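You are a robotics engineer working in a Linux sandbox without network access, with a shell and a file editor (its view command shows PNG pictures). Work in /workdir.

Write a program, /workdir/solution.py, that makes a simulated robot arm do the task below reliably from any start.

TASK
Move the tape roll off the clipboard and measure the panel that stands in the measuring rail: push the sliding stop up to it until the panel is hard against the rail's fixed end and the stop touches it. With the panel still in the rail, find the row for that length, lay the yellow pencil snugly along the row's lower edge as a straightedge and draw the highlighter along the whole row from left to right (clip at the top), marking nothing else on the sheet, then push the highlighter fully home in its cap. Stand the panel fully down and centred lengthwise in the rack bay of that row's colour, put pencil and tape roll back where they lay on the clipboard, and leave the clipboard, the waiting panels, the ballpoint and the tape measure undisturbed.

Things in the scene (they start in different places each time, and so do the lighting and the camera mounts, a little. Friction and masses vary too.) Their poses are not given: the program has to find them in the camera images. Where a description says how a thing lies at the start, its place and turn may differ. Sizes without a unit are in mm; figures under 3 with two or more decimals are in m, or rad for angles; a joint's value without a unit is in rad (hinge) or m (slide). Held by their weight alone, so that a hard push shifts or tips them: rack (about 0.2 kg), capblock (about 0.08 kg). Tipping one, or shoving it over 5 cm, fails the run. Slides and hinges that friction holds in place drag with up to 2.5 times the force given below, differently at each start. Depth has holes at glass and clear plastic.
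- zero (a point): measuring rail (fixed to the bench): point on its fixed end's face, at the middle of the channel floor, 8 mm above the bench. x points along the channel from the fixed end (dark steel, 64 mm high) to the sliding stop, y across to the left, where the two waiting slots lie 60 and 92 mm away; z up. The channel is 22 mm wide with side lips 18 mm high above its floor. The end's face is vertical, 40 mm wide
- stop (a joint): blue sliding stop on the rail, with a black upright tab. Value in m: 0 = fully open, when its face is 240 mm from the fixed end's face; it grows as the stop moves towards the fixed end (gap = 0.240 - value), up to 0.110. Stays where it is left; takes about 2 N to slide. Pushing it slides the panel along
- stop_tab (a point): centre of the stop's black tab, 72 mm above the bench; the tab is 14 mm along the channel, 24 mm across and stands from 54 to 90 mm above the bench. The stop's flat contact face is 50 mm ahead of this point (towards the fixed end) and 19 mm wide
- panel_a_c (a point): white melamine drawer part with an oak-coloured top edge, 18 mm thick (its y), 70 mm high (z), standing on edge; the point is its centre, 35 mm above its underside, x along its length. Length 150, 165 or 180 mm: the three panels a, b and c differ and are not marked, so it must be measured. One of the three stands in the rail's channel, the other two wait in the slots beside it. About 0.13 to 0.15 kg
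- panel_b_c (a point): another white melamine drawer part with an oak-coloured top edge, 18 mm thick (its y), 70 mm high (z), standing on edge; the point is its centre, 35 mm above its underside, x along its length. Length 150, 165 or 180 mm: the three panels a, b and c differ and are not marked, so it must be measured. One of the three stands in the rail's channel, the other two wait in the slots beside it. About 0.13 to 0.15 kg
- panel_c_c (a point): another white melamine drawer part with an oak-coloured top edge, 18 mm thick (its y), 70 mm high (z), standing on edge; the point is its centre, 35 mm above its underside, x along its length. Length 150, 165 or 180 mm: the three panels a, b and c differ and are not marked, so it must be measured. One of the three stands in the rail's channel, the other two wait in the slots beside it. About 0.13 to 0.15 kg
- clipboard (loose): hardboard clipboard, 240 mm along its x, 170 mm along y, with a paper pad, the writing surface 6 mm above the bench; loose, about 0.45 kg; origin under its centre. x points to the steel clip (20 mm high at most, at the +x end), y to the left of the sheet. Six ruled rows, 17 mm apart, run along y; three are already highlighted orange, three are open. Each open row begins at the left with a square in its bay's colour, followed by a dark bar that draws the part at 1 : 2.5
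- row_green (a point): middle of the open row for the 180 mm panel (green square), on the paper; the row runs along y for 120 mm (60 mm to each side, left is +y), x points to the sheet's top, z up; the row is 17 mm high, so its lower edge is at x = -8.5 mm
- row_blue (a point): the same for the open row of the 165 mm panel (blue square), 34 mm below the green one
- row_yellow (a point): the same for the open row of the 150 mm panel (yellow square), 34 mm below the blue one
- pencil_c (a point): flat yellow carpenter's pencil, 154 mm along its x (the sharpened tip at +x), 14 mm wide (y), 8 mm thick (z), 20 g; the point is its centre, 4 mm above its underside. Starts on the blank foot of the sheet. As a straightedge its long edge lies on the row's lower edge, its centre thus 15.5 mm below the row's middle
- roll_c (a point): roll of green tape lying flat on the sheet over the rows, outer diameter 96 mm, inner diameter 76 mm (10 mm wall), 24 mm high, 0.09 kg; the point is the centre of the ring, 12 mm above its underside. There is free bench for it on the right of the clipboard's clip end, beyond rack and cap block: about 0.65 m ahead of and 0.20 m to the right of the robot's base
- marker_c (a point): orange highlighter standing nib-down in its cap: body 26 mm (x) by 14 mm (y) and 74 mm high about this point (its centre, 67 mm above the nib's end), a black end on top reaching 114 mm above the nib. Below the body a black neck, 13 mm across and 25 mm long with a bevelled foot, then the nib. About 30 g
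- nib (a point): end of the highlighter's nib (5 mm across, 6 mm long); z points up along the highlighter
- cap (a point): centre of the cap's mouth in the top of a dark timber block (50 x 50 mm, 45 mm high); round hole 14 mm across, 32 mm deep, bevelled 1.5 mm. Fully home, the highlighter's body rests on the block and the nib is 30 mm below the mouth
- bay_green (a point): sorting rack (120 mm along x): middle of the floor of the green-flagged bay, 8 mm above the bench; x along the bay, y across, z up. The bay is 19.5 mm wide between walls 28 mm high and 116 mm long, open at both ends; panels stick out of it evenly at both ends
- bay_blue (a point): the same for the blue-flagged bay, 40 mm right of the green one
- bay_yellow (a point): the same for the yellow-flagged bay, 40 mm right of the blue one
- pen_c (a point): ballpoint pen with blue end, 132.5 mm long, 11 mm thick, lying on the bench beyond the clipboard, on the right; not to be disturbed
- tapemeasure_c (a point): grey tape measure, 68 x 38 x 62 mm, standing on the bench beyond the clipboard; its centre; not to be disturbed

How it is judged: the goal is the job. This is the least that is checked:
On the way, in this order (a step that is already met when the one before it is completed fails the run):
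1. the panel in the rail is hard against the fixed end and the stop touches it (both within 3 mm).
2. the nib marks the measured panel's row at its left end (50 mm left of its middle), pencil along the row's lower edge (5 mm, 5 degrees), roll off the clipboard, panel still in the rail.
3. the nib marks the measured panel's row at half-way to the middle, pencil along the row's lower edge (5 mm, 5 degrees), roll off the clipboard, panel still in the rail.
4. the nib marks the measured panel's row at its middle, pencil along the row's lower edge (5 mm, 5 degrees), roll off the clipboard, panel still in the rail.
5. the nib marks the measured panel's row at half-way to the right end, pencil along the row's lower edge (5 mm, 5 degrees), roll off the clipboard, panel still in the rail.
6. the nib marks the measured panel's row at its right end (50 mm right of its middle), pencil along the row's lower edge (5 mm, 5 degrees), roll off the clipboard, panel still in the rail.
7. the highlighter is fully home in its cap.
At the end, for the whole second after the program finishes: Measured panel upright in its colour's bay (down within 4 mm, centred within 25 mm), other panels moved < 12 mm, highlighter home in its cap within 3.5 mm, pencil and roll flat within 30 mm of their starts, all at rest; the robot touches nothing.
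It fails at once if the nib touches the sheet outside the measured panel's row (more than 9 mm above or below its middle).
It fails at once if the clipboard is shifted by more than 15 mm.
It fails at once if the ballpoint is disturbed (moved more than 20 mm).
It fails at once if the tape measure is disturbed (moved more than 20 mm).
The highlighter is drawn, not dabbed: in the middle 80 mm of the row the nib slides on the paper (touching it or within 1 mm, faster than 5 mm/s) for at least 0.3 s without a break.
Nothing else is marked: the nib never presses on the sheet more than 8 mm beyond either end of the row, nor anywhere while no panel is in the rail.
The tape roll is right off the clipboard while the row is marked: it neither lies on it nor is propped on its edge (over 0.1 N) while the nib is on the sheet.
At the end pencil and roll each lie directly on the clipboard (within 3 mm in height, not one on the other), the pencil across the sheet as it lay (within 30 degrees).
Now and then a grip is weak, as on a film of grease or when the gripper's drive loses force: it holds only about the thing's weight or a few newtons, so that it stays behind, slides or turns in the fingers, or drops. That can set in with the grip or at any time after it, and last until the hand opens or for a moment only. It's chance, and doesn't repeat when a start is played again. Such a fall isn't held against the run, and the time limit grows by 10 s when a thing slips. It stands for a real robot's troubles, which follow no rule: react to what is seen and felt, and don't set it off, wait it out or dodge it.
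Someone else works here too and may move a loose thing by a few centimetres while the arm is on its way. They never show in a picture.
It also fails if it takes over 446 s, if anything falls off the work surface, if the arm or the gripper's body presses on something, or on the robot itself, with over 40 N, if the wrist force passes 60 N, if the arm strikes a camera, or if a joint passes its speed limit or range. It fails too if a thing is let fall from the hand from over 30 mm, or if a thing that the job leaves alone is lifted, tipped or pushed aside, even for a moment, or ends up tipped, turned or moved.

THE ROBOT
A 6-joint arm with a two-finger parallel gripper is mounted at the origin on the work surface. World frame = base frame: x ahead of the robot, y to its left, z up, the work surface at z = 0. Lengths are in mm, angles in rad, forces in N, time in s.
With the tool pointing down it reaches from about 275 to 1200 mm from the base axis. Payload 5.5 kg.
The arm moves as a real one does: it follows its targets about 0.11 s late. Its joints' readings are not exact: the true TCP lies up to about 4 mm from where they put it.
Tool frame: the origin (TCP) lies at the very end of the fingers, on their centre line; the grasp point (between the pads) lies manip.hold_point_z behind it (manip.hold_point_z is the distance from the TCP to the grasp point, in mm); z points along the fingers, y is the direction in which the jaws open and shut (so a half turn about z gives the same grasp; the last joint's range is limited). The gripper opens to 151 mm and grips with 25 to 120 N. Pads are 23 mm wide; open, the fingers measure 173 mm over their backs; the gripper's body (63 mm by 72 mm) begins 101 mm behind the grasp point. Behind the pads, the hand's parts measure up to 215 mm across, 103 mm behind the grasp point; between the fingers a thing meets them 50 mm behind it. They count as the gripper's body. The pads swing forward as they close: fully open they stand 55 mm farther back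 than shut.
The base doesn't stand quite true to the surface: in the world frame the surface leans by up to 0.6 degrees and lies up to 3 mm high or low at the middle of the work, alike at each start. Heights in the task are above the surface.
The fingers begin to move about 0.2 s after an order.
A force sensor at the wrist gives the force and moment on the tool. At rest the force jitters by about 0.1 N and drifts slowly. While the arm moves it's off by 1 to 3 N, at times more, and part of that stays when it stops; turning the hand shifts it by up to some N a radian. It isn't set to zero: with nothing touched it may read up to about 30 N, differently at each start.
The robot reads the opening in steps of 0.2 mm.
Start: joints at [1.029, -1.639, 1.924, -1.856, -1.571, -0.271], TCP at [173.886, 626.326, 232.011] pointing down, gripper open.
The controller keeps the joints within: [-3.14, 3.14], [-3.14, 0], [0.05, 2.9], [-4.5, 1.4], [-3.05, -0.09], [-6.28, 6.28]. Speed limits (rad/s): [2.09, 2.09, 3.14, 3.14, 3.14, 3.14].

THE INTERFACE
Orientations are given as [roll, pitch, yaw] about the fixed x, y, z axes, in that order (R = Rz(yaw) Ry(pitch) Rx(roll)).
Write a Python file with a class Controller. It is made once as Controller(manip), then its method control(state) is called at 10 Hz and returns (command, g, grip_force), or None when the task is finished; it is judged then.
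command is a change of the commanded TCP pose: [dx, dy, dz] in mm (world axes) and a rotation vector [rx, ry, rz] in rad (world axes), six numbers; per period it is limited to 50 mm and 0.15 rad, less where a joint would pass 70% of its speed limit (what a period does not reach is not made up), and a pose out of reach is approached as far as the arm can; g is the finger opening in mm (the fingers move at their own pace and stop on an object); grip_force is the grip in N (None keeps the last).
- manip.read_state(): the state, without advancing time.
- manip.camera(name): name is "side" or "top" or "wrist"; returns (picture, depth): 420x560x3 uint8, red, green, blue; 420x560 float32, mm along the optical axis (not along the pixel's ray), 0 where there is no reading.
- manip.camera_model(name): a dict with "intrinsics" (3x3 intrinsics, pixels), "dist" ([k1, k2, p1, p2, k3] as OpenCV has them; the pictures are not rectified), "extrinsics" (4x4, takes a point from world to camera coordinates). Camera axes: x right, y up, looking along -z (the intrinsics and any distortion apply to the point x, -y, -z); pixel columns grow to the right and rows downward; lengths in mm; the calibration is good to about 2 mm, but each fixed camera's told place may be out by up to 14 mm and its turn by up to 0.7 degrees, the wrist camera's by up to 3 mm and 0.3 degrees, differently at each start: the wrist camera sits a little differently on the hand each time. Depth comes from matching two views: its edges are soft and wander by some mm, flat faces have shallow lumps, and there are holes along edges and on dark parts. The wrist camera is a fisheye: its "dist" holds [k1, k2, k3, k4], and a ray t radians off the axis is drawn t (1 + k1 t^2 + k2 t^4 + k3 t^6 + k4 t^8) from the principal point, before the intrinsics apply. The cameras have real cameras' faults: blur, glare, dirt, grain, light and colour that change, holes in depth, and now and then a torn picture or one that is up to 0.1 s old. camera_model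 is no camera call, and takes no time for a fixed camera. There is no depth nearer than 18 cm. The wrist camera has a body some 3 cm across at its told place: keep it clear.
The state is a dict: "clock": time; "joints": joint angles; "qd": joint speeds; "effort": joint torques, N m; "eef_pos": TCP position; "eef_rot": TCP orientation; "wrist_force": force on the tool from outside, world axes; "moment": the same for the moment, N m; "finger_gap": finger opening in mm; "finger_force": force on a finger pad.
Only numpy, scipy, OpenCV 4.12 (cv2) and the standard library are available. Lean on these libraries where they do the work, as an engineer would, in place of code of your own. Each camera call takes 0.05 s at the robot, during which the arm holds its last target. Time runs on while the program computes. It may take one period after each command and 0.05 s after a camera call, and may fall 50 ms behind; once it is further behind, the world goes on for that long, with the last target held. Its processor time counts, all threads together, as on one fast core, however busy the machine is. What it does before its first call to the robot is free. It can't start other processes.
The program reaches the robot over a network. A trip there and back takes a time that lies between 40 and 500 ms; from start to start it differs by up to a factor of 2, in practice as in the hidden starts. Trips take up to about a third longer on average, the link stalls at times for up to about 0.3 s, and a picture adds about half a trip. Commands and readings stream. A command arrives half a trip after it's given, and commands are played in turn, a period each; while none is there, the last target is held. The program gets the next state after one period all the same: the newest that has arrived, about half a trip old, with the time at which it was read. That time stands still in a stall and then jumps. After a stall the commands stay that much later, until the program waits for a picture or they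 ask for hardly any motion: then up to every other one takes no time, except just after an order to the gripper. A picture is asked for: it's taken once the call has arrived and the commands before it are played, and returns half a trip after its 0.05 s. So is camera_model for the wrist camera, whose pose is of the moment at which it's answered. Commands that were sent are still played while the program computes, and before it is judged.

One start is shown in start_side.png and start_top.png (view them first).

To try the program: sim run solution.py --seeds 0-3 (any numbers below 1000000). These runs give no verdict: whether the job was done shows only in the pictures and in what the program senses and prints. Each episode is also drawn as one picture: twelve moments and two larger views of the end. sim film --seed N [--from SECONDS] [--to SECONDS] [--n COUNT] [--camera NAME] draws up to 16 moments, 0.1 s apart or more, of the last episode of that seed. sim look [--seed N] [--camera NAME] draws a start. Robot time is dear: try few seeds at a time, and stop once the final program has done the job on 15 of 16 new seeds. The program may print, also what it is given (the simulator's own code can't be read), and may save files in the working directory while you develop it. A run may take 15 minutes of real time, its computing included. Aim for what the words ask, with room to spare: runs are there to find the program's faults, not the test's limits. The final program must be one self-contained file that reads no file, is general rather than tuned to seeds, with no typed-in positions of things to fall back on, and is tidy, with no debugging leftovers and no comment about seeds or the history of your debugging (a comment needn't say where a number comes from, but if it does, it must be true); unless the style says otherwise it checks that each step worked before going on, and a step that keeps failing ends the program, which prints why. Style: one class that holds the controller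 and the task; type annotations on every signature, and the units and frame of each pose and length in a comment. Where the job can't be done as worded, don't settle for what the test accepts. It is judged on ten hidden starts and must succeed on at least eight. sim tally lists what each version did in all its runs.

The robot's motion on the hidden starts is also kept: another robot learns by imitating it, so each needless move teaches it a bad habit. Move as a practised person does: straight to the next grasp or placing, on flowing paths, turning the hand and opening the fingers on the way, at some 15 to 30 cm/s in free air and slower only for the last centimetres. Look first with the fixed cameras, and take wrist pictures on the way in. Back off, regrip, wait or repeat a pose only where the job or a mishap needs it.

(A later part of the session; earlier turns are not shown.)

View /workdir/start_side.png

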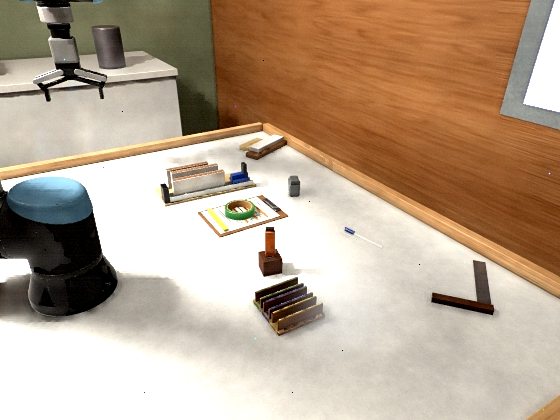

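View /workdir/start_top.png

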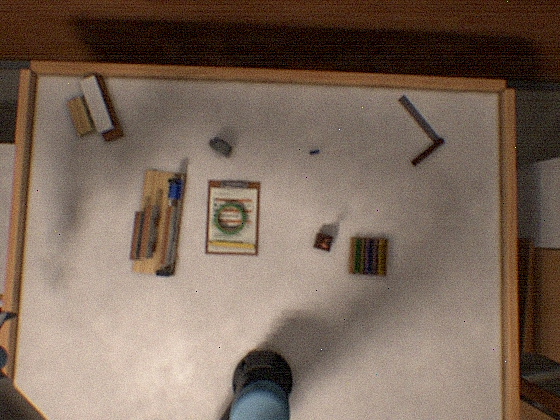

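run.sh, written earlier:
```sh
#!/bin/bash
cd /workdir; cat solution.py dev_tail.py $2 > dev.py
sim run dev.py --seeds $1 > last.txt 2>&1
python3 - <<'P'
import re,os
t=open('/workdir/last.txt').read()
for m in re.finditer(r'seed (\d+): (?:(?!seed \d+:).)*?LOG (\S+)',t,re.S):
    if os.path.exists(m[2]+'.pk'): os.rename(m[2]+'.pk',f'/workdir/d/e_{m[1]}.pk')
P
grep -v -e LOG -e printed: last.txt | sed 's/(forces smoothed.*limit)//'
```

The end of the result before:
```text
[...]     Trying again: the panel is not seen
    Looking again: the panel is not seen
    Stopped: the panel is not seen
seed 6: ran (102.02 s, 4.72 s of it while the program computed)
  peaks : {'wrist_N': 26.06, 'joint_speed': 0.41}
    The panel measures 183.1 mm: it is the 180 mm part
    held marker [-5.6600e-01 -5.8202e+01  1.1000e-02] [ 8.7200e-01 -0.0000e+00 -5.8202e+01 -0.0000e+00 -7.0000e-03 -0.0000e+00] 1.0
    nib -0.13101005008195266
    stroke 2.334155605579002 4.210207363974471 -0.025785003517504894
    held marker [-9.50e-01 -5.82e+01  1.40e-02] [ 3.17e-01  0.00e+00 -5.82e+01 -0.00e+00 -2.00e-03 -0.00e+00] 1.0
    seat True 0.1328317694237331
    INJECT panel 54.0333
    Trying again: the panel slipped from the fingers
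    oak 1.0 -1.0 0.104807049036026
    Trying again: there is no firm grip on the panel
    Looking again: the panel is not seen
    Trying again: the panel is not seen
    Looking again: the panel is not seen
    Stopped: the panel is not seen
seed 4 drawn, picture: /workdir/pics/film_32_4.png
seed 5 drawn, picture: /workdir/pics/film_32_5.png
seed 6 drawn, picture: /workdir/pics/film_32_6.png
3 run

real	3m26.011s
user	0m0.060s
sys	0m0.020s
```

```bash
cd /workdir && cat -n solution.py | sed -n 1,420p
```

```bash
cd /workdir && cat -n solution.py | sed -n 420,1000p
```

```bash
cd /workdir && cat last.txt; cat inj.py; cat run.sh; cat dev_tail.py; cat ed.py; cat pl.py; sim tally
```

```text
     1	"""Measure a panel, highlight its row on the cutting list and sort it into the rack.
     2	
     3	Lengths are in mm, angles in rad, forces in N and times in s.
     4	A "spot" is a thing's place on the bench: [x, y, yaw], in the world frame unless said otherwise.
     5	A "pose" is [x, y, z, yaw, pitch, roll], likewise. The hand's pose is that of the "hand frame": the
     6	tool frame turned half round about its x, so that pitch = roll = 0 when the fingers point down.
     7	A "height" is measured from the bench, a "z" in the world frame.
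     8	A "box" is (x0, x1, y0, y1, z0, z1) in the frame of the thing that it belongs to.
     9	"""
    10	from collections.abc import Callable, Generator, Iterable, Sequence
    11	from contextlib import suppress
    12	from types import SimpleNamespace
    13	from typing import Any
    14	
    15	import cv2
    16	import numpy as np
    17	from scipy import ndimage, stats
    18	from scipy.optimize import least_squares
    19	from scipy.spatial import ConvexHull, cKDTree
    20	from scipy.spatial.transform import Rotation
    21	
    22	Array = np.ndarray
    23	View = SimpleNamespace                   # one picture with its camera and point cloud, see _view
    24	Leg = tuple[Array, float]                # a pose of the hand and the speed (mm/s) on the way to it
    25	Steps = Generator[Array, None, Any]      # yields one commanded pose per control period
    26	
    27	PERIOD = 0.1                             # s
    28	FAST, NEAR, SLOW = 250.0, 150.0, 60.0    # mm/s in free air, near things and on the last centimetres
    29	TURN_RATE = 1.2                          # rad/s
    30	GRIP = 25.0                              # N; light, so that a jammed thing slides before the wrist is overloaded
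    31	NIB_FORCE = 3.5                          # N on the paper
    32	NIB_STIFFNESS = 12.0                     # N/mm of arm, highlighter and paper together
    33	DOWN = np.array([0.0, 0.0, -1.0])        # world frame
    34	LEAN = np.pi / 4                         # the hand leans this far each way to turn a fallen thing upright
    35	TRIES = 4
    36	
    37	# The hand, mm.
    38	LINK = 80.0                              # radius on which the pads swing
    39	FINGER = 11.0                            # from a pad's face to its finger's back
    40	HAND_EDGES = np.array([                  # outline of one half of the fully open hand, hand frame
    41	    [[-9, -76.01, 55], [8, -76.01, 55]], [[11.33, -78, 55], [11.33, -83, 55]],
    42	    [[11.5, -85.13, 63], [11.5, -85.13, 88]], [[12.8, -14, 117.17], [12.8, -72, 98.95]],
    43	    [[12, -7.85, 128], [15, -7.85, 128]], [[16, 0, 133.22], [16, -6, 133.22]],
    44	    [[16, -26, 172.76], [16, 0, 172.76]], [[16, -34.16, 158], [16, -34.16, 171]]])
    45	
    46	# The things, mm, each in its own frame, whose origin lies on its underside.
    47	FLOOR = 8.0                              # height of the rail's channel and of the rack's bays
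    48	PANEL_TOP = FLOOR + 70.0
    49	STOP_BACK = 57.0                         # from the stop's face to the back of its tab
    50	PAPER = 6.0                              # height of the writing surface
    51	ROW_X = {180: 39.0, 165: 5.0, 150: -29.0}    # panel length -> its row's middle on the clipboard
    52	BAY_Y = {180: 40.0, 165: 0.0, 150: -40.0}    # panel length -> its bay's middle in the rack
    53	WALL_TOP = FLOOR + 28.0
    54	BLOCK_TOP = 45.0
    55	NIB_HOME = BLOCK_TOP - 30.0              # height of the nib in its cap
    56	MARKER_TOP = 114.0                       # above the nib
    57	BOXES = {"rail": [(-20, 310, -25, 115, 0, 26), (-16, 0, -20, 20, 0, 64), (0, 200, 48, 104, 0, PANEL_TOP),
    58	                  (150, 300, -12, 12, 0, 90)],
    59	         "clipboard": [(-120, 120, -85, 85, 0, PAPER), (92, 120, -45, 45, 0, 20)],
    60	         "pencil": [(-77, 77, -7, 7, 0, 8)],
    61	         "roll": [(-46, 46, -25, 25, 0, 24), (-25, 25, -46, 46, 0, 24)],
    62	         "rack": [(-60, 60, -58, 58, 0, WALL_TOP)],
    63	         "block": [(-25, 25, -25, 25, 0, BLOCK_TOP)],
    64	         "marker": [(-13, 13, -7, 7, 30, MARKER_TOP), (-6.5, 6.5, -6.5, 6.5, 0, 30)],
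    65	         "fallen marker": [(-47, 67, -13, 13, -7, 7)]}    # origin in the body's middle, x to the nib
    66	HANG = {"roll": -10.0, "pencil": 2.0, "marker": 59.0, "panel": 33.0}    # underside below the TCP when gripped
    67	CLEARANCE = {"roll": 25.0, "marker": 47.0, "panel": 43.0}    # under a load, which may slide down in the fingers
    68	PARK_HINT = np.array([650.0, -200.0])    # world x, y of the bench that the task names as free
    69	
    70	
    71	class Controller:
    72	    """Runs the job as a generator that yields the commanded TCP pose for each period."""
    73	
    74	    def __init__(self, manip: Any) -> None:
    75	        self.manip = manip
    76	        self.state: dict[str, Any] = {}
    77	        self.pose = np.zeros(6)                      # commanded pose of the hand
    78	        self.step = np.zeros(6)                      # its change in the last period
    79	        self.exit: list[Leg] = []                    # way out of the last place, joined to the next move
    80	        self.opening = 151.0                         # commanded finger opening, mm
    81	        self.load: SimpleNamespace | None = None     # held thing: name, pose in the hand frame, finger gap
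    82	        self.lost: set[str] = set()                  # things that were dropped or are not where expected
    83	        self.lenses: dict[str, SimpleNamespace] = {}
    84	        self.mount = np.eye(4)                       # wrist camera in the hand frame
    85	        self.spots: dict[str, Array] = {}            # where each thing was last seen or put
    86	        self.homes: dict[str, Array] = {}            # start spots of roll and pencil, clipboard frame
    87	        self.solids: dict[str, Array] = {}           # obstacles as rows of world x, y and height
    88	        self.levels: list[Array] = []                # bench under the wrist camera: world x, y, z, slopes
    89	        self.length = 0                              # of the measured panel, mm
    90	        self.job = self._run()
    91	
    92	    def control(self, state: dict[str, Any]) -> tuple[Array, float, float] | None:
    93	        self.state = state
    94	        try:
    95	            goal = next(self.job)
    96	        except StopIteration:
    97	            return None
    98	        except RuntimeError as reason:
    99	            print(f"Stopped: {reason}")
   100	            return None
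   101	        turn = self._rotation(goal) * self._rotation(self.pose).inv()
   102	        command = np.r_[goal[:3] - self.pose[:3], turn.as_rotvec()]
   103	        self.step, self.pose = goal - self.pose, goal.copy()
   104	        return command, self.opening, GRIP
   105	
   106	    # ------------------------------------------------------------------ the job
   107	
   108	    def _run(self) -> Steps:
   109	        self.pose = np.r_[self.state["eef_pos"], self.state["eef_rot"][2], 0.0, 0.0]
   110	        self._persist(self._calibrate_wrist)
   111	        self._persist(self._survey)
   112	        for step in (self._measure_panel, self._mark_row, self._cap_marker, self._rack_panel, self._put_back):
   113	            yield from self._retry(step)
   114	        print("Done")
   115	
   116	    def _retry(self, step: Callable[[], Steps]) -> Steps:
   117	        """Run a step, and again from where it left things if it fails."""
   118	        for _ in range(TRIES - 1):
   119	            try:
   120	                return (yield from step())
   121	            except RuntimeError as reason:
   122	                print(f"Trying again: {reason}")
   123	        return (yield from step())
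   124	
   125	    @staticmethod
   126	    def _persist(attempt: Callable[[], Any]) -> Any:
   127	        """Take and read a picture, and another if the first one cannot be read."""
   128	        try:
   129	            return attempt()
   130	        except RuntimeError as reason:
   131	            print(f"Looking again: {reason}")
   132	        return attempt()
   133	
   134	    def _measure_panel(self) -> Steps:
   135	        """Push the stop home with the back of a finger and read the length from where it ends."""
   136	        yield from self._travel(self._pose(self._at(self.spots["rail"], 170, -45, np.pi / 2), 120), opening=0)
   137	        view, rail, seen = yield from self._look(lambda view: (view, *self._find_rail(view)))
   138	        free = self.state["wrist_force"].copy()
   139	        z = self._bench(view, self._at(rail, 240, 0)) + 72
   140	
   141	        def behind(gap: float, rise: float = 0.0) -> Array:
   142	            return self._pose(self._at(rail, gap + STOP_BACK + FINGER, 0, np.pi / 2), z + rise)
   143	
   144	        expected = min(ROW_X, key=lambda length: abs(length - seen))
   145	        yield from self._move((behind(250, 38), FAST), (behind(256), NEAR), (behind(expected + 10), SLOW),
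   146	                              (behind(expected + 0.5), 25))
   147	        pressed = yield from self._feel(-np.array([np.cos(rail[2]), np.sin(rail[2]), 0.0]), 20, 9, 2.5, free)
   148	        gap = self._into(rail, self.pose[:2])[0] - STOP_BACK - FINGER
   149	        self.exit = [(behind(gap + 10, 3), SLOW), (behind(gap + 12, 36), FAST)]
   150	        if not pressed or abs(gap - expected) > 4:
   151	            raise RuntimeError(f"the stop ends at {gap:.0f} mm, but the panel looks {seen:.0f} mm long")
   152	        self.length = expected
   153	        self._note("panel", self._at(rail, expected / 2, 0), FLOOR)
   154	        print(f"The panel measures {gap:.1f} mm: it is the {expected} mm part")
   155	
   156	    def _mark_row(self) -> Steps:
   157	        """Clear the sheet, lay the straightedge and draw; the highlighter stays in the hand."""
   158	        if self.load or "marker" in self.lost:
   159	            yield from self._cap_marker()
   160	        if "roll" in self.lost or not self._roll_is_off():
   161	            yield from self._move_roll(None)
   162	        if "pencil" in self.lost or not self._lies_at("pencil", self._straightedge(), 2.0, 0.025):
   163	            yield from self._move_pencil(self._straightedge())
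   164	        yield from self._take_marker()
   165	        yield from self._draw()
   166	
   167	    def _put_back(self) -> Steps:
   168	        """Return pencil and roll to where they lay, and see that they lie there."""
   169	        if "pencil" in self.lost or not self._lies_at("pencil", self.homes["pencil"], 8.0, 0.15):
   170	            yield from self._move_pencil(self.homes["pencil"])
   171	        if "roll" in self.lost or not self._lies_at("roll", self.homes["roll"], 8.0, np.inf):
   172	            yield from self._move_roll(self.homes["roll"])
   173	        yield from self._move((self._pose(self._at(self.pose[[0, 1, 3]], -35, 0), self.pose[2] + 90), NEAR))
   174	
   175	        def read(view: View) -> float:
   176	            self._find_clipboard(view)
   177	            self._seek("pencil", self._find_pencil, view)
   178	            return self._seek("roll", self._find_roll, view)[1]
   179	
   180	        under = yield from self._look(read)
   181	        if not (self._lies_at("pencil", self.homes["pencil"], 8.0, 0.15) and abs(under - PAPER) < 3
   182	                and self._lies_at("roll", self.homes["roll"], 8.0, np.inf)):
   183	            raise RuntimeError("pencil or roll does not lie where it started")
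   184	
   185	    def _straightedge(self) -> Array:
   186	        """The pencil's spot along the lower edge of the measured panel's row, clipboard frame."""
   187	        return np.array([ROW_X[self.length] - 15.5, 0.0, np.pi / 2])
   188	
   189	    def _lies_at(self, name: str, goal: Array, distance: float, angle: float) -> bool:
   190	        """Whether a thing is within `distance` mm across and `angle` rad of a spot in the clipboard frame."""
   191	        along, across, turn = self._into(self._at(self.spots["clipboard"], *goal), self.spots[name])
   192	        return abs(along) < 12 and abs(across) < distance and abs(self._wrap(turn, np.pi)) < angle
   193	
   194	    def _roll_is_off(self) -> bool:
   195	        beyond = np.abs(self._into(self.spots["clipboard"], self.spots["roll"][:2])) - [120, 85]
   196	        return bool(np.linalg.norm(np.maximum(beyond, 0)) > 48 + 4)
   197	
   198	    def _move_roll(self, home: Array | None) -> Steps:
   199	        """Carry the roll to `home`, a spot in the clipboard frame, or else to free bench."""
   200	        yaw = self._roll_yaw()
   201	        view, (roll, under) = yield from self._approach("roll", lambda spot: self._at(np.r_[spot[:2], yaw], -20, 0),
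   202	                                                        45, 120, self._find_roll)
   203	        if "roll" not in self.homes:
   204	            self.homes["roll"] = self._into(self._find_clipboard(view), roll)
   205	        goal, height = (self._free_spot("roll", PARK_HINT, 88, 125), 0.0) if home is None else (self._at(self.spots["clipboard"], *home), PAPER)
   206	        grasp = self._pose(np.r_[roll[:2], self._roll_yaw()], self._bench(view, roll) + under + HANG["roll"])
   207	        yield from self._move((self._raised(22, grasp), NEAR), (grasp, SLOW))
   208	        yield from self._close("roll", 96, 89)
   209	        self.exit = [(self._raised(7), SLOW)]
   210	        goal = np.r_[goal[:2], self._roll_yaw(goal)]
   211	        place = self._holding(goal, self._bench_z(goal) + height + 1)
   212	        # Nothing is in the way off the clipboard, so the roll is kept low; on the way back it has to clear the edge.
   213	        yield from self._travel(self._raised(12, place), (place, 35), clearance=7 if home is None and under > 4 else None)
   214	        yield from self._release(goal, height, 120)
   215	
   216	    def _roll_yaw(self, spot: Array | None = None) -> float:
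   217	        """The hand's yaw around the roll: jaws along the sheet, or as near to that as leaves them room."""
   218	        spot = self.spots["roll"] if spot is None else spot
   219	        yaws = self.spots["clipboard"][2] + np.pi / 2 - np.radians([0, 30, -30, 60, -60, 90])
   220	        needs = self._clear_z(np.array([self._pose(np.r_[spot[:2], yaw], 0) for yaw in yaws]), 120, 4, "roll")
   221	        return yaws[np.argmax(needs < needs.min() + 4)]
   222	
   223	    def _move_pencil(self, goal: Array) -> Steps:
   224	        """Lay the pencil at `goal`, a spot in the clipboard frame."""
   225	        view, (pencil, under) = yield from self._approach("pencil", lambda spot: self._at(spot, -25, 0), 55, 32, self._find_pencil)
   226	        board = self._find_clipboard(view)
   227	        self.homes.setdefault("pencil", self._into(board, pencil))
   228	        goal = self._at(board, *goal)
   229	        grasp = self._pose(pencil, self._bench(view, pencil) + under + HANG["pencil"])
   230	        yield from self._move((self._raised(18, grasp), NEAR), (grasp, 40))
   231	        yield from self._close("pencil", 13, 4)
   232	        place = self._holding(goal, grasp[2] - HANG["pencil"] - under + self._bench_z(goal) - self._bench_z(pencil) + PAPER + 0.5)
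   233	        self.exit = [(self._raised(4), 30)]
   234	        yield from self._travel(self._raised(4, place), (place, 20), speed=NEAR, clearance=4 if under > 4 else None)
   235	        yield from self._release(goal, PAPER, 32)
   236	
   237	    def _take_marker(self) -> Steps:
   238	        view, (marker, nib) = yield from self._approach("marker", lambda spot: self._at(spot, -25, 0), 150, 40, self._find_marker)
   239	        grasp = self._pose(marker, self._bench(view, marker) + nib + HANG["marker"])
   240	        yield from self._move((self._raised(70, grasp), NEAR), (self._raised(20, grasp), NEAR), (grasp, SLOW))
   241	        yield from self._close("marker", 13, 4)
   242	        self.exit = [(self._raised(25), SLOW), (self._raised(45), NEAR)]
   243	
   244	    def _draw(self) -> Steps:
   245	        """Draw the held highlighter along the row under a light, felt pressure."""
   246	        x, board = ROW_X[self.length], self.spots["clipboard"]
   247	        yield from self._travel(self._holding(self._at(board, x - 32, 45), self._bench_z(board) + PAPER + 25))
   248	
   249	        def read(view: View) -> tuple[View, Array]:
   250	            self._find_held_marker(view)
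   251	            board = self._find_clipboard(view)
   252	            self._seek("pencil", self._find_pencil, view)
   253	            self._glance(self._find_roll, view)
   254	            return view, board
   255	
   256	        view, board = yield from self._look(read)
   257	        if not (self._lies_at("pencil", self._straightedge(), 2.0, 0.025) and self._roll_is_off()):
   258	            raise RuntimeError("the pencil is not along the row, or the roll is on the clipboard")
   259	        if abs(self.load.pose[2] + HANG["marker"]) > 25 or abs(self.load.pose[4]) > 0.15:
   260	            raise RuntimeError("the highlighter has slipped too far to draw with")
   261	        free = self.state["wrist_force"].copy()
   262	        left, right = self._at(board, x, 59), self._at(board, x, -59)
   263	        paper = self._bench(view, left) + PAPER
   264	        yield from self._move((self._holding(left, paper + 32), NEAR), (self._holding(left, paper + 9), 80),
   265	                              (self._holding(left, paper + 1.2), 25))
   266	        if not (yield from self._feel(DOWN, 4, 2, 0.7, free)):
   267	            self.exit = [(self._raised(20), SLOW)]
   268	            raise RuntimeError("the nib does not press on the paper")
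   269	        print("nib", self._load_z() - paper)
   270	        start = self._raised(-NIB_FORCE / NIB_STIFFNESS)
   271	        stroke = np.r_[(right - left)[:2], self._bench_z(right) - self._bench_z(left), 0, 0, 0]
   272	        shares = np.convolve(np.clip(np.arange(-4, 42) / 38, 0, 1), np.ones(4) / 4, "valid")
   273	        trim, forces = 0.0, []
   274	        for index, share in enumerate(shares):
   275	            if index > 5:
   276	                forces.append(self.state["wrist_force"][2] - free[2])
   277	                trim = np.clip(trim + 0.12 * (forces[-1] - NIB_FORCE) / NIB_STIFFNESS, -1.5, 1.0)
   278	            yield self._raised(trim, start + share * stroke)
   279	        print("stroke", np.min(forces), np.max(forces), trim)
   280	        self.exit = [(self._raised(20), SLOW)]
   281	        if ndimage.maximum_filter1d(forces, 3).min() < 0.7:
   282	            raise RuntimeError("the nib left the paper during the stroke")
   283	
   284	    def _cap_marker(self) -> Steps:
   285	        """Push the highlighter home, from the hand or from wherever it has fallen."""
   286	        if "marker" in self.lost:
   287	            yield from self._recover("marker", self._find_marker, self._right_marker)
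   288	        if not self.load:
   289	            return
   290	        yaw = self.spots["marker"][2]
   291	        block = self.spots["block"]
   292	        yield from self._travel(self._holding(self._at(np.r_[block[:2], yaw], -30, 0), self._bench_z(block) + BLOCK_TOP + 22))
   293	        view, block = yield from self._look(lambda view: (view, self._find_block(view), self._find_held_marker(view))[:2])
   294	        free = self.state["wrist_force"].copy()
   295	        spot, home = np.r_[block[:2], yaw], self._bench(view, block) + NIB_HOME
   296	        yield from self._move((self._holding(spot, home + 50), NEAR), (self._holding(spot, home + 34), SLOW),
   297	                              (self._holding(spot, home + 18), 20), (self._holding(spot, home + 1.2), 30), free=free)
   298	        yield from self._seat(home, free, self._find_held_marker)
   299	        yield from self._release(spot, NIB_HOME, 40)
   300	        self.exit = [(self._raised(68), NEAR)]
   301	
   302	    def _take_panel(self) -> Steps:
   303	        view, (panel, under) = yield from self._approach("panel", lambda spot: self._at(spot, -25, 0), 110, 36, self._find_panel)
   304	        grasp = self._pose(panel, self._bench(view, panel) + under + HANG["panel"])
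   305	        yield from self._move((self._raised(44, grasp), NEAR), (grasp, SLOW))
   306	        yield from self._close("panel", 17.5, 8)
   307	        # Lifting a little towards the stop, which gives way, keeps the panel from binding on the fixed end.
   308	        self.exit = [(self._pose(self._at(panel, 0.7, 0), grasp[2] + 20), SLOW), (self._pose(self._at(panel, 2, 0), grasp[2] + 65), NEAR)]
   309	
   310	    def _rack_panel(self) -> Steps:
   311	        """Dip the panel's front end into the bay, then level it, so that the walls guide it down."""
   312	        if "panel" in self.lost:
   313	            yield from self._recover("panel", self._find_panel, self._right_panel)
   314	        if not self.load:
   315	            yield from self._take_panel()
   316	        dip = 0.1
   317	        for aside in (0.0, 0.9, -0.9, 1.8, -1.8):
   318	            # Seen a little askew, the walls cross the pixel columns and are located more finely.
   319	            above = self._at(self.spots["rack"], -20, BAY_Y[self.length], 0.12)
   320	            yield from self._travel(self._holding(above, self._bench_z(above) + WALL_TOP + 15))
   321	            view, rack = yield from self._look(lambda view: (self._find_held_panel(view), view, self._find_rack(view))[1:])
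   322	            free = self.state["wrist_force"].copy()
   323	            bay = self._at(rack, 0, BAY_Y[self.length] + aside)
   324	            mouth = self._bench(view, self._at(bay, 58, 0)) + WALL_TOP + 58 * dip
   325	            yield from self._move((self._holding(bay, mouth + 10, dip), 100), (self._holding(bay, mouth - 2.5, dip), 25))
   326	            if not (yield from self._feel(DOWN, 0.3, 2, 1.0, free)):
   327	                break
   328	            print("Trying again: the panel sits on a wall of the bay")
   329	            self.exit = [(self._raised(10), SLOW)]
   330	        else:
   331	            raise RuntimeError("the panel does not enter its bay")
   332	        home = self._bench(view, bay) + FLOOR
   333	        level = (home - self._bench(view, self._at(bay, 100, 0)) - FLOOR) / 100
   334	        yield from self._move((self._holding(bay, home + 18, level), 25), (self._holding(bay, home + 7, level), 40),
   335	                              (self._holding(bay, home + 1.2, level), 20), free=free)
   336	        yield from self._seat(home, free, self._find_held_panel)
   337	        yield from self._release(bay, FLOOR, 28)
   338	        self.exit = [(self._raised(48), NEAR)]
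   339	
   340	    def _seat(self, home: float, free: Array, find_held: Callable[[View], None]) -> Steps:
   341	        """Press the held thing down until it rests with its underside at world z = `home`."""
   342	        felt = yield from self._feel(DOWN, 4, 5, 0.7, free)
   343	        print("seat", felt, self._load_z() - home)
   344	        if not felt or abs(self._load_z() - home) > 2:
   345	            yield from self._look(find_held)
   346	            if abs(self._load_z() - home) > 2.5:
   347	                self.exit = [(self._raised(40), SLOW)]
   348	                raise RuntimeError(f"the {self.load.name} is not fully down")
   349	
   350	    def _approach(self, name: str, stand: Callable[[Array], Array], z: float, opening: float,
   351	                  find: Callable[[View], tuple[Array, float]]) -> Steps:
   352	        """Go to the spot `stand(thing's spot)` at world `z` and find the thing; close in if it has moved."""
   353	        for _ in range(TRIES):
   354	            assumed, lost = self.spots[name], name in self.lost
   355	            yield from self._travel(self._pose(stand(assumed), max(z, 160) if lost else z), opening=opening)
   356	            view, (spot, under) = yield from self._look(lambda view: (view, self._seek(name, find, view)))
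   357	            if not lost and np.linalg.norm((spot - assumed)[:2]) < 60:
   358	                return view, (spot, under)
   359	        raise RuntimeError(f"the {name} does not stay in place")
   360	
   361	    # ------------------------------------------------------------------ after a fall
   362	
   363	    def _recover(self, name: str, find_upright: Callable[[View], Any], right: Callable[[Array], Steps]) -> Steps:
   364	        """Look for a dropped thing; if it has fallen over, take it to free bench and stand it up."""
   365	        def read(view: View) -> None:
   366	            self._glance(find_upright, view)
   367	            if name in self.lost:
   368	                self._find_fallen(view, name)
   369	
   370	        for _ in range(TRIES):
   371	            yield from self._travel(self._pose(self._at(self.spots[name], -50, 0), 170), opening=40)
   372	            yield from self._look(read)
   373	            if name not in self.lost:
   374	                return
   375	            above = np.r_[self.spots[name][:2], self._wrap(self.spots[name][2], np.pi)]
   376	            yield from self._travel(self._pose(self._at(above, -40, 0), 90), opening=98 if name == "panel" else 54)
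   377	            lying, width, thickness = yield from self._look(lambda view: self._find_fallen(view, name))
   378	            spot = self._free_spot(name, lying[:2], 115 if name == "panel" else 90, 190)
   379	            # Lying across the arm's reach, it can be gripped and turned without the hand leaning towards the base.
   380	            outward = np.arctan2(spot[1], spot[0])
   381	            lying[3] = outward + self._wrap(lying[3] - outward, 2 * np.pi)
   382	            spot[2] = outward + np.copysign(np.pi / 2, lying[3] - outward)
   383	            grasp = self._pose(lying[[0, 1, 3]], lying[2] + thickness / 2 - min(thickness - 4, 14) - self._pad_back(width))
   384	            grasp[3] = self.pose[3] + self._wrap(grasp[3] - self.pose[3], np.pi)
   385	            yield from self._shift("fallen " + name, lying, grasp, width, self._pose(spot, self._bench_z(spot) + thickness / 2))
   386	            yield from right(spot)
   387	            self.lost.add(name)
   388	        raise RuntimeError(f"the {name} cannot be stood up")
   389	
   390	    def _leaning_grasp(self, lying: Array, width: float, thickness: float) -> Array:
   391	        """The hand's pose, leaning back, that grips a thing lying flat on the bench at its middle."""
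   392	        tips = self._pose(self._at(lying[[0, 1, 3]], 4, 0), lying[2] - thickness / 2 + 2.5 + 11.5 * np.sin(LEAN), -LEAN)
   393	        return tips - np.r_[self._rotation(tips).apply([0, 0, self._pad_back(width)]), 0, 0, 0]
   394	
   395	    def _right_marker(self, spot: Array) -> Steps:
   396	        """Turn the highlighter lying at `spot` nib down and let it into its cap."""
   397	        block = self.spots["block"]
   398	        yield from self._travel(self._pose(self._at(spot, -40, 0), 60), opening=50)
   399	        lying, width, thickness = yield from self._look(lambda view: self._find_fallen(view, "marker"))
   400	        lying[3] = spot[2] + self._wrap(lying[3] - spot[2], 2 * np.pi)
   401	        yield from self._grip("fallen marker", lying, self._leaning_grasp(lying, width, thickness), width)
   402	        yaw = np.arctan2(block[1], block[0])
   403	        yaw += np.copysign(1.0, spot[2] - yaw)
   404	        nib_down, home = np.pi / 2, self._bench_z(block) + NIB_HOME + 67
   405	        yield from self._travel(self._holding(self._at(np.r_[block[:2], yaw], -25, 0), home + 55, nib_down))
   406	        yield from self._look(lambda view: self._glance(self._find_block, view))
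   407	        free = self.state["wrist_force"].copy()
   408	        spot = np.r_[self.spots["block"][:2], yaw]
   409	        yield from self._move((self._holding(spot, home + 42, nib_down), SLOW), (self._holding(spot, home + 31, nib_down), 25))
   410	        yield from self._feel(DOWN, 29, 8, 2.5, free)
   411	        yield from self._release(spot, NIB_HOME, 50)
   412	        self.exit = [(self._raised(75), NEAR)]
   413	        self.spots["marker"] = np.r_[spot[:2], self._wrap(yaw + np.pi / 2, np.pi)]
   414	
   415	    def _right_panel(self, spot: Array) -> Steps:
   416	        """Turn the panel lying at `spot` onto its end, and from there onto its underside."""
   417	        outward, half = np.arctan2(spot[1], spot[0]), self.length / 2
   418	        side = np.sign(np.sin(outward - spot[2]))
   419	        yield from self._travel(self._pose(self._at(spot, -60, 170 * side), 70), opening=100)
   420	        view, (lying, width, thickness) = yield from self._look(lambda view: (view, self._find_fallen(view, "panel")))
```

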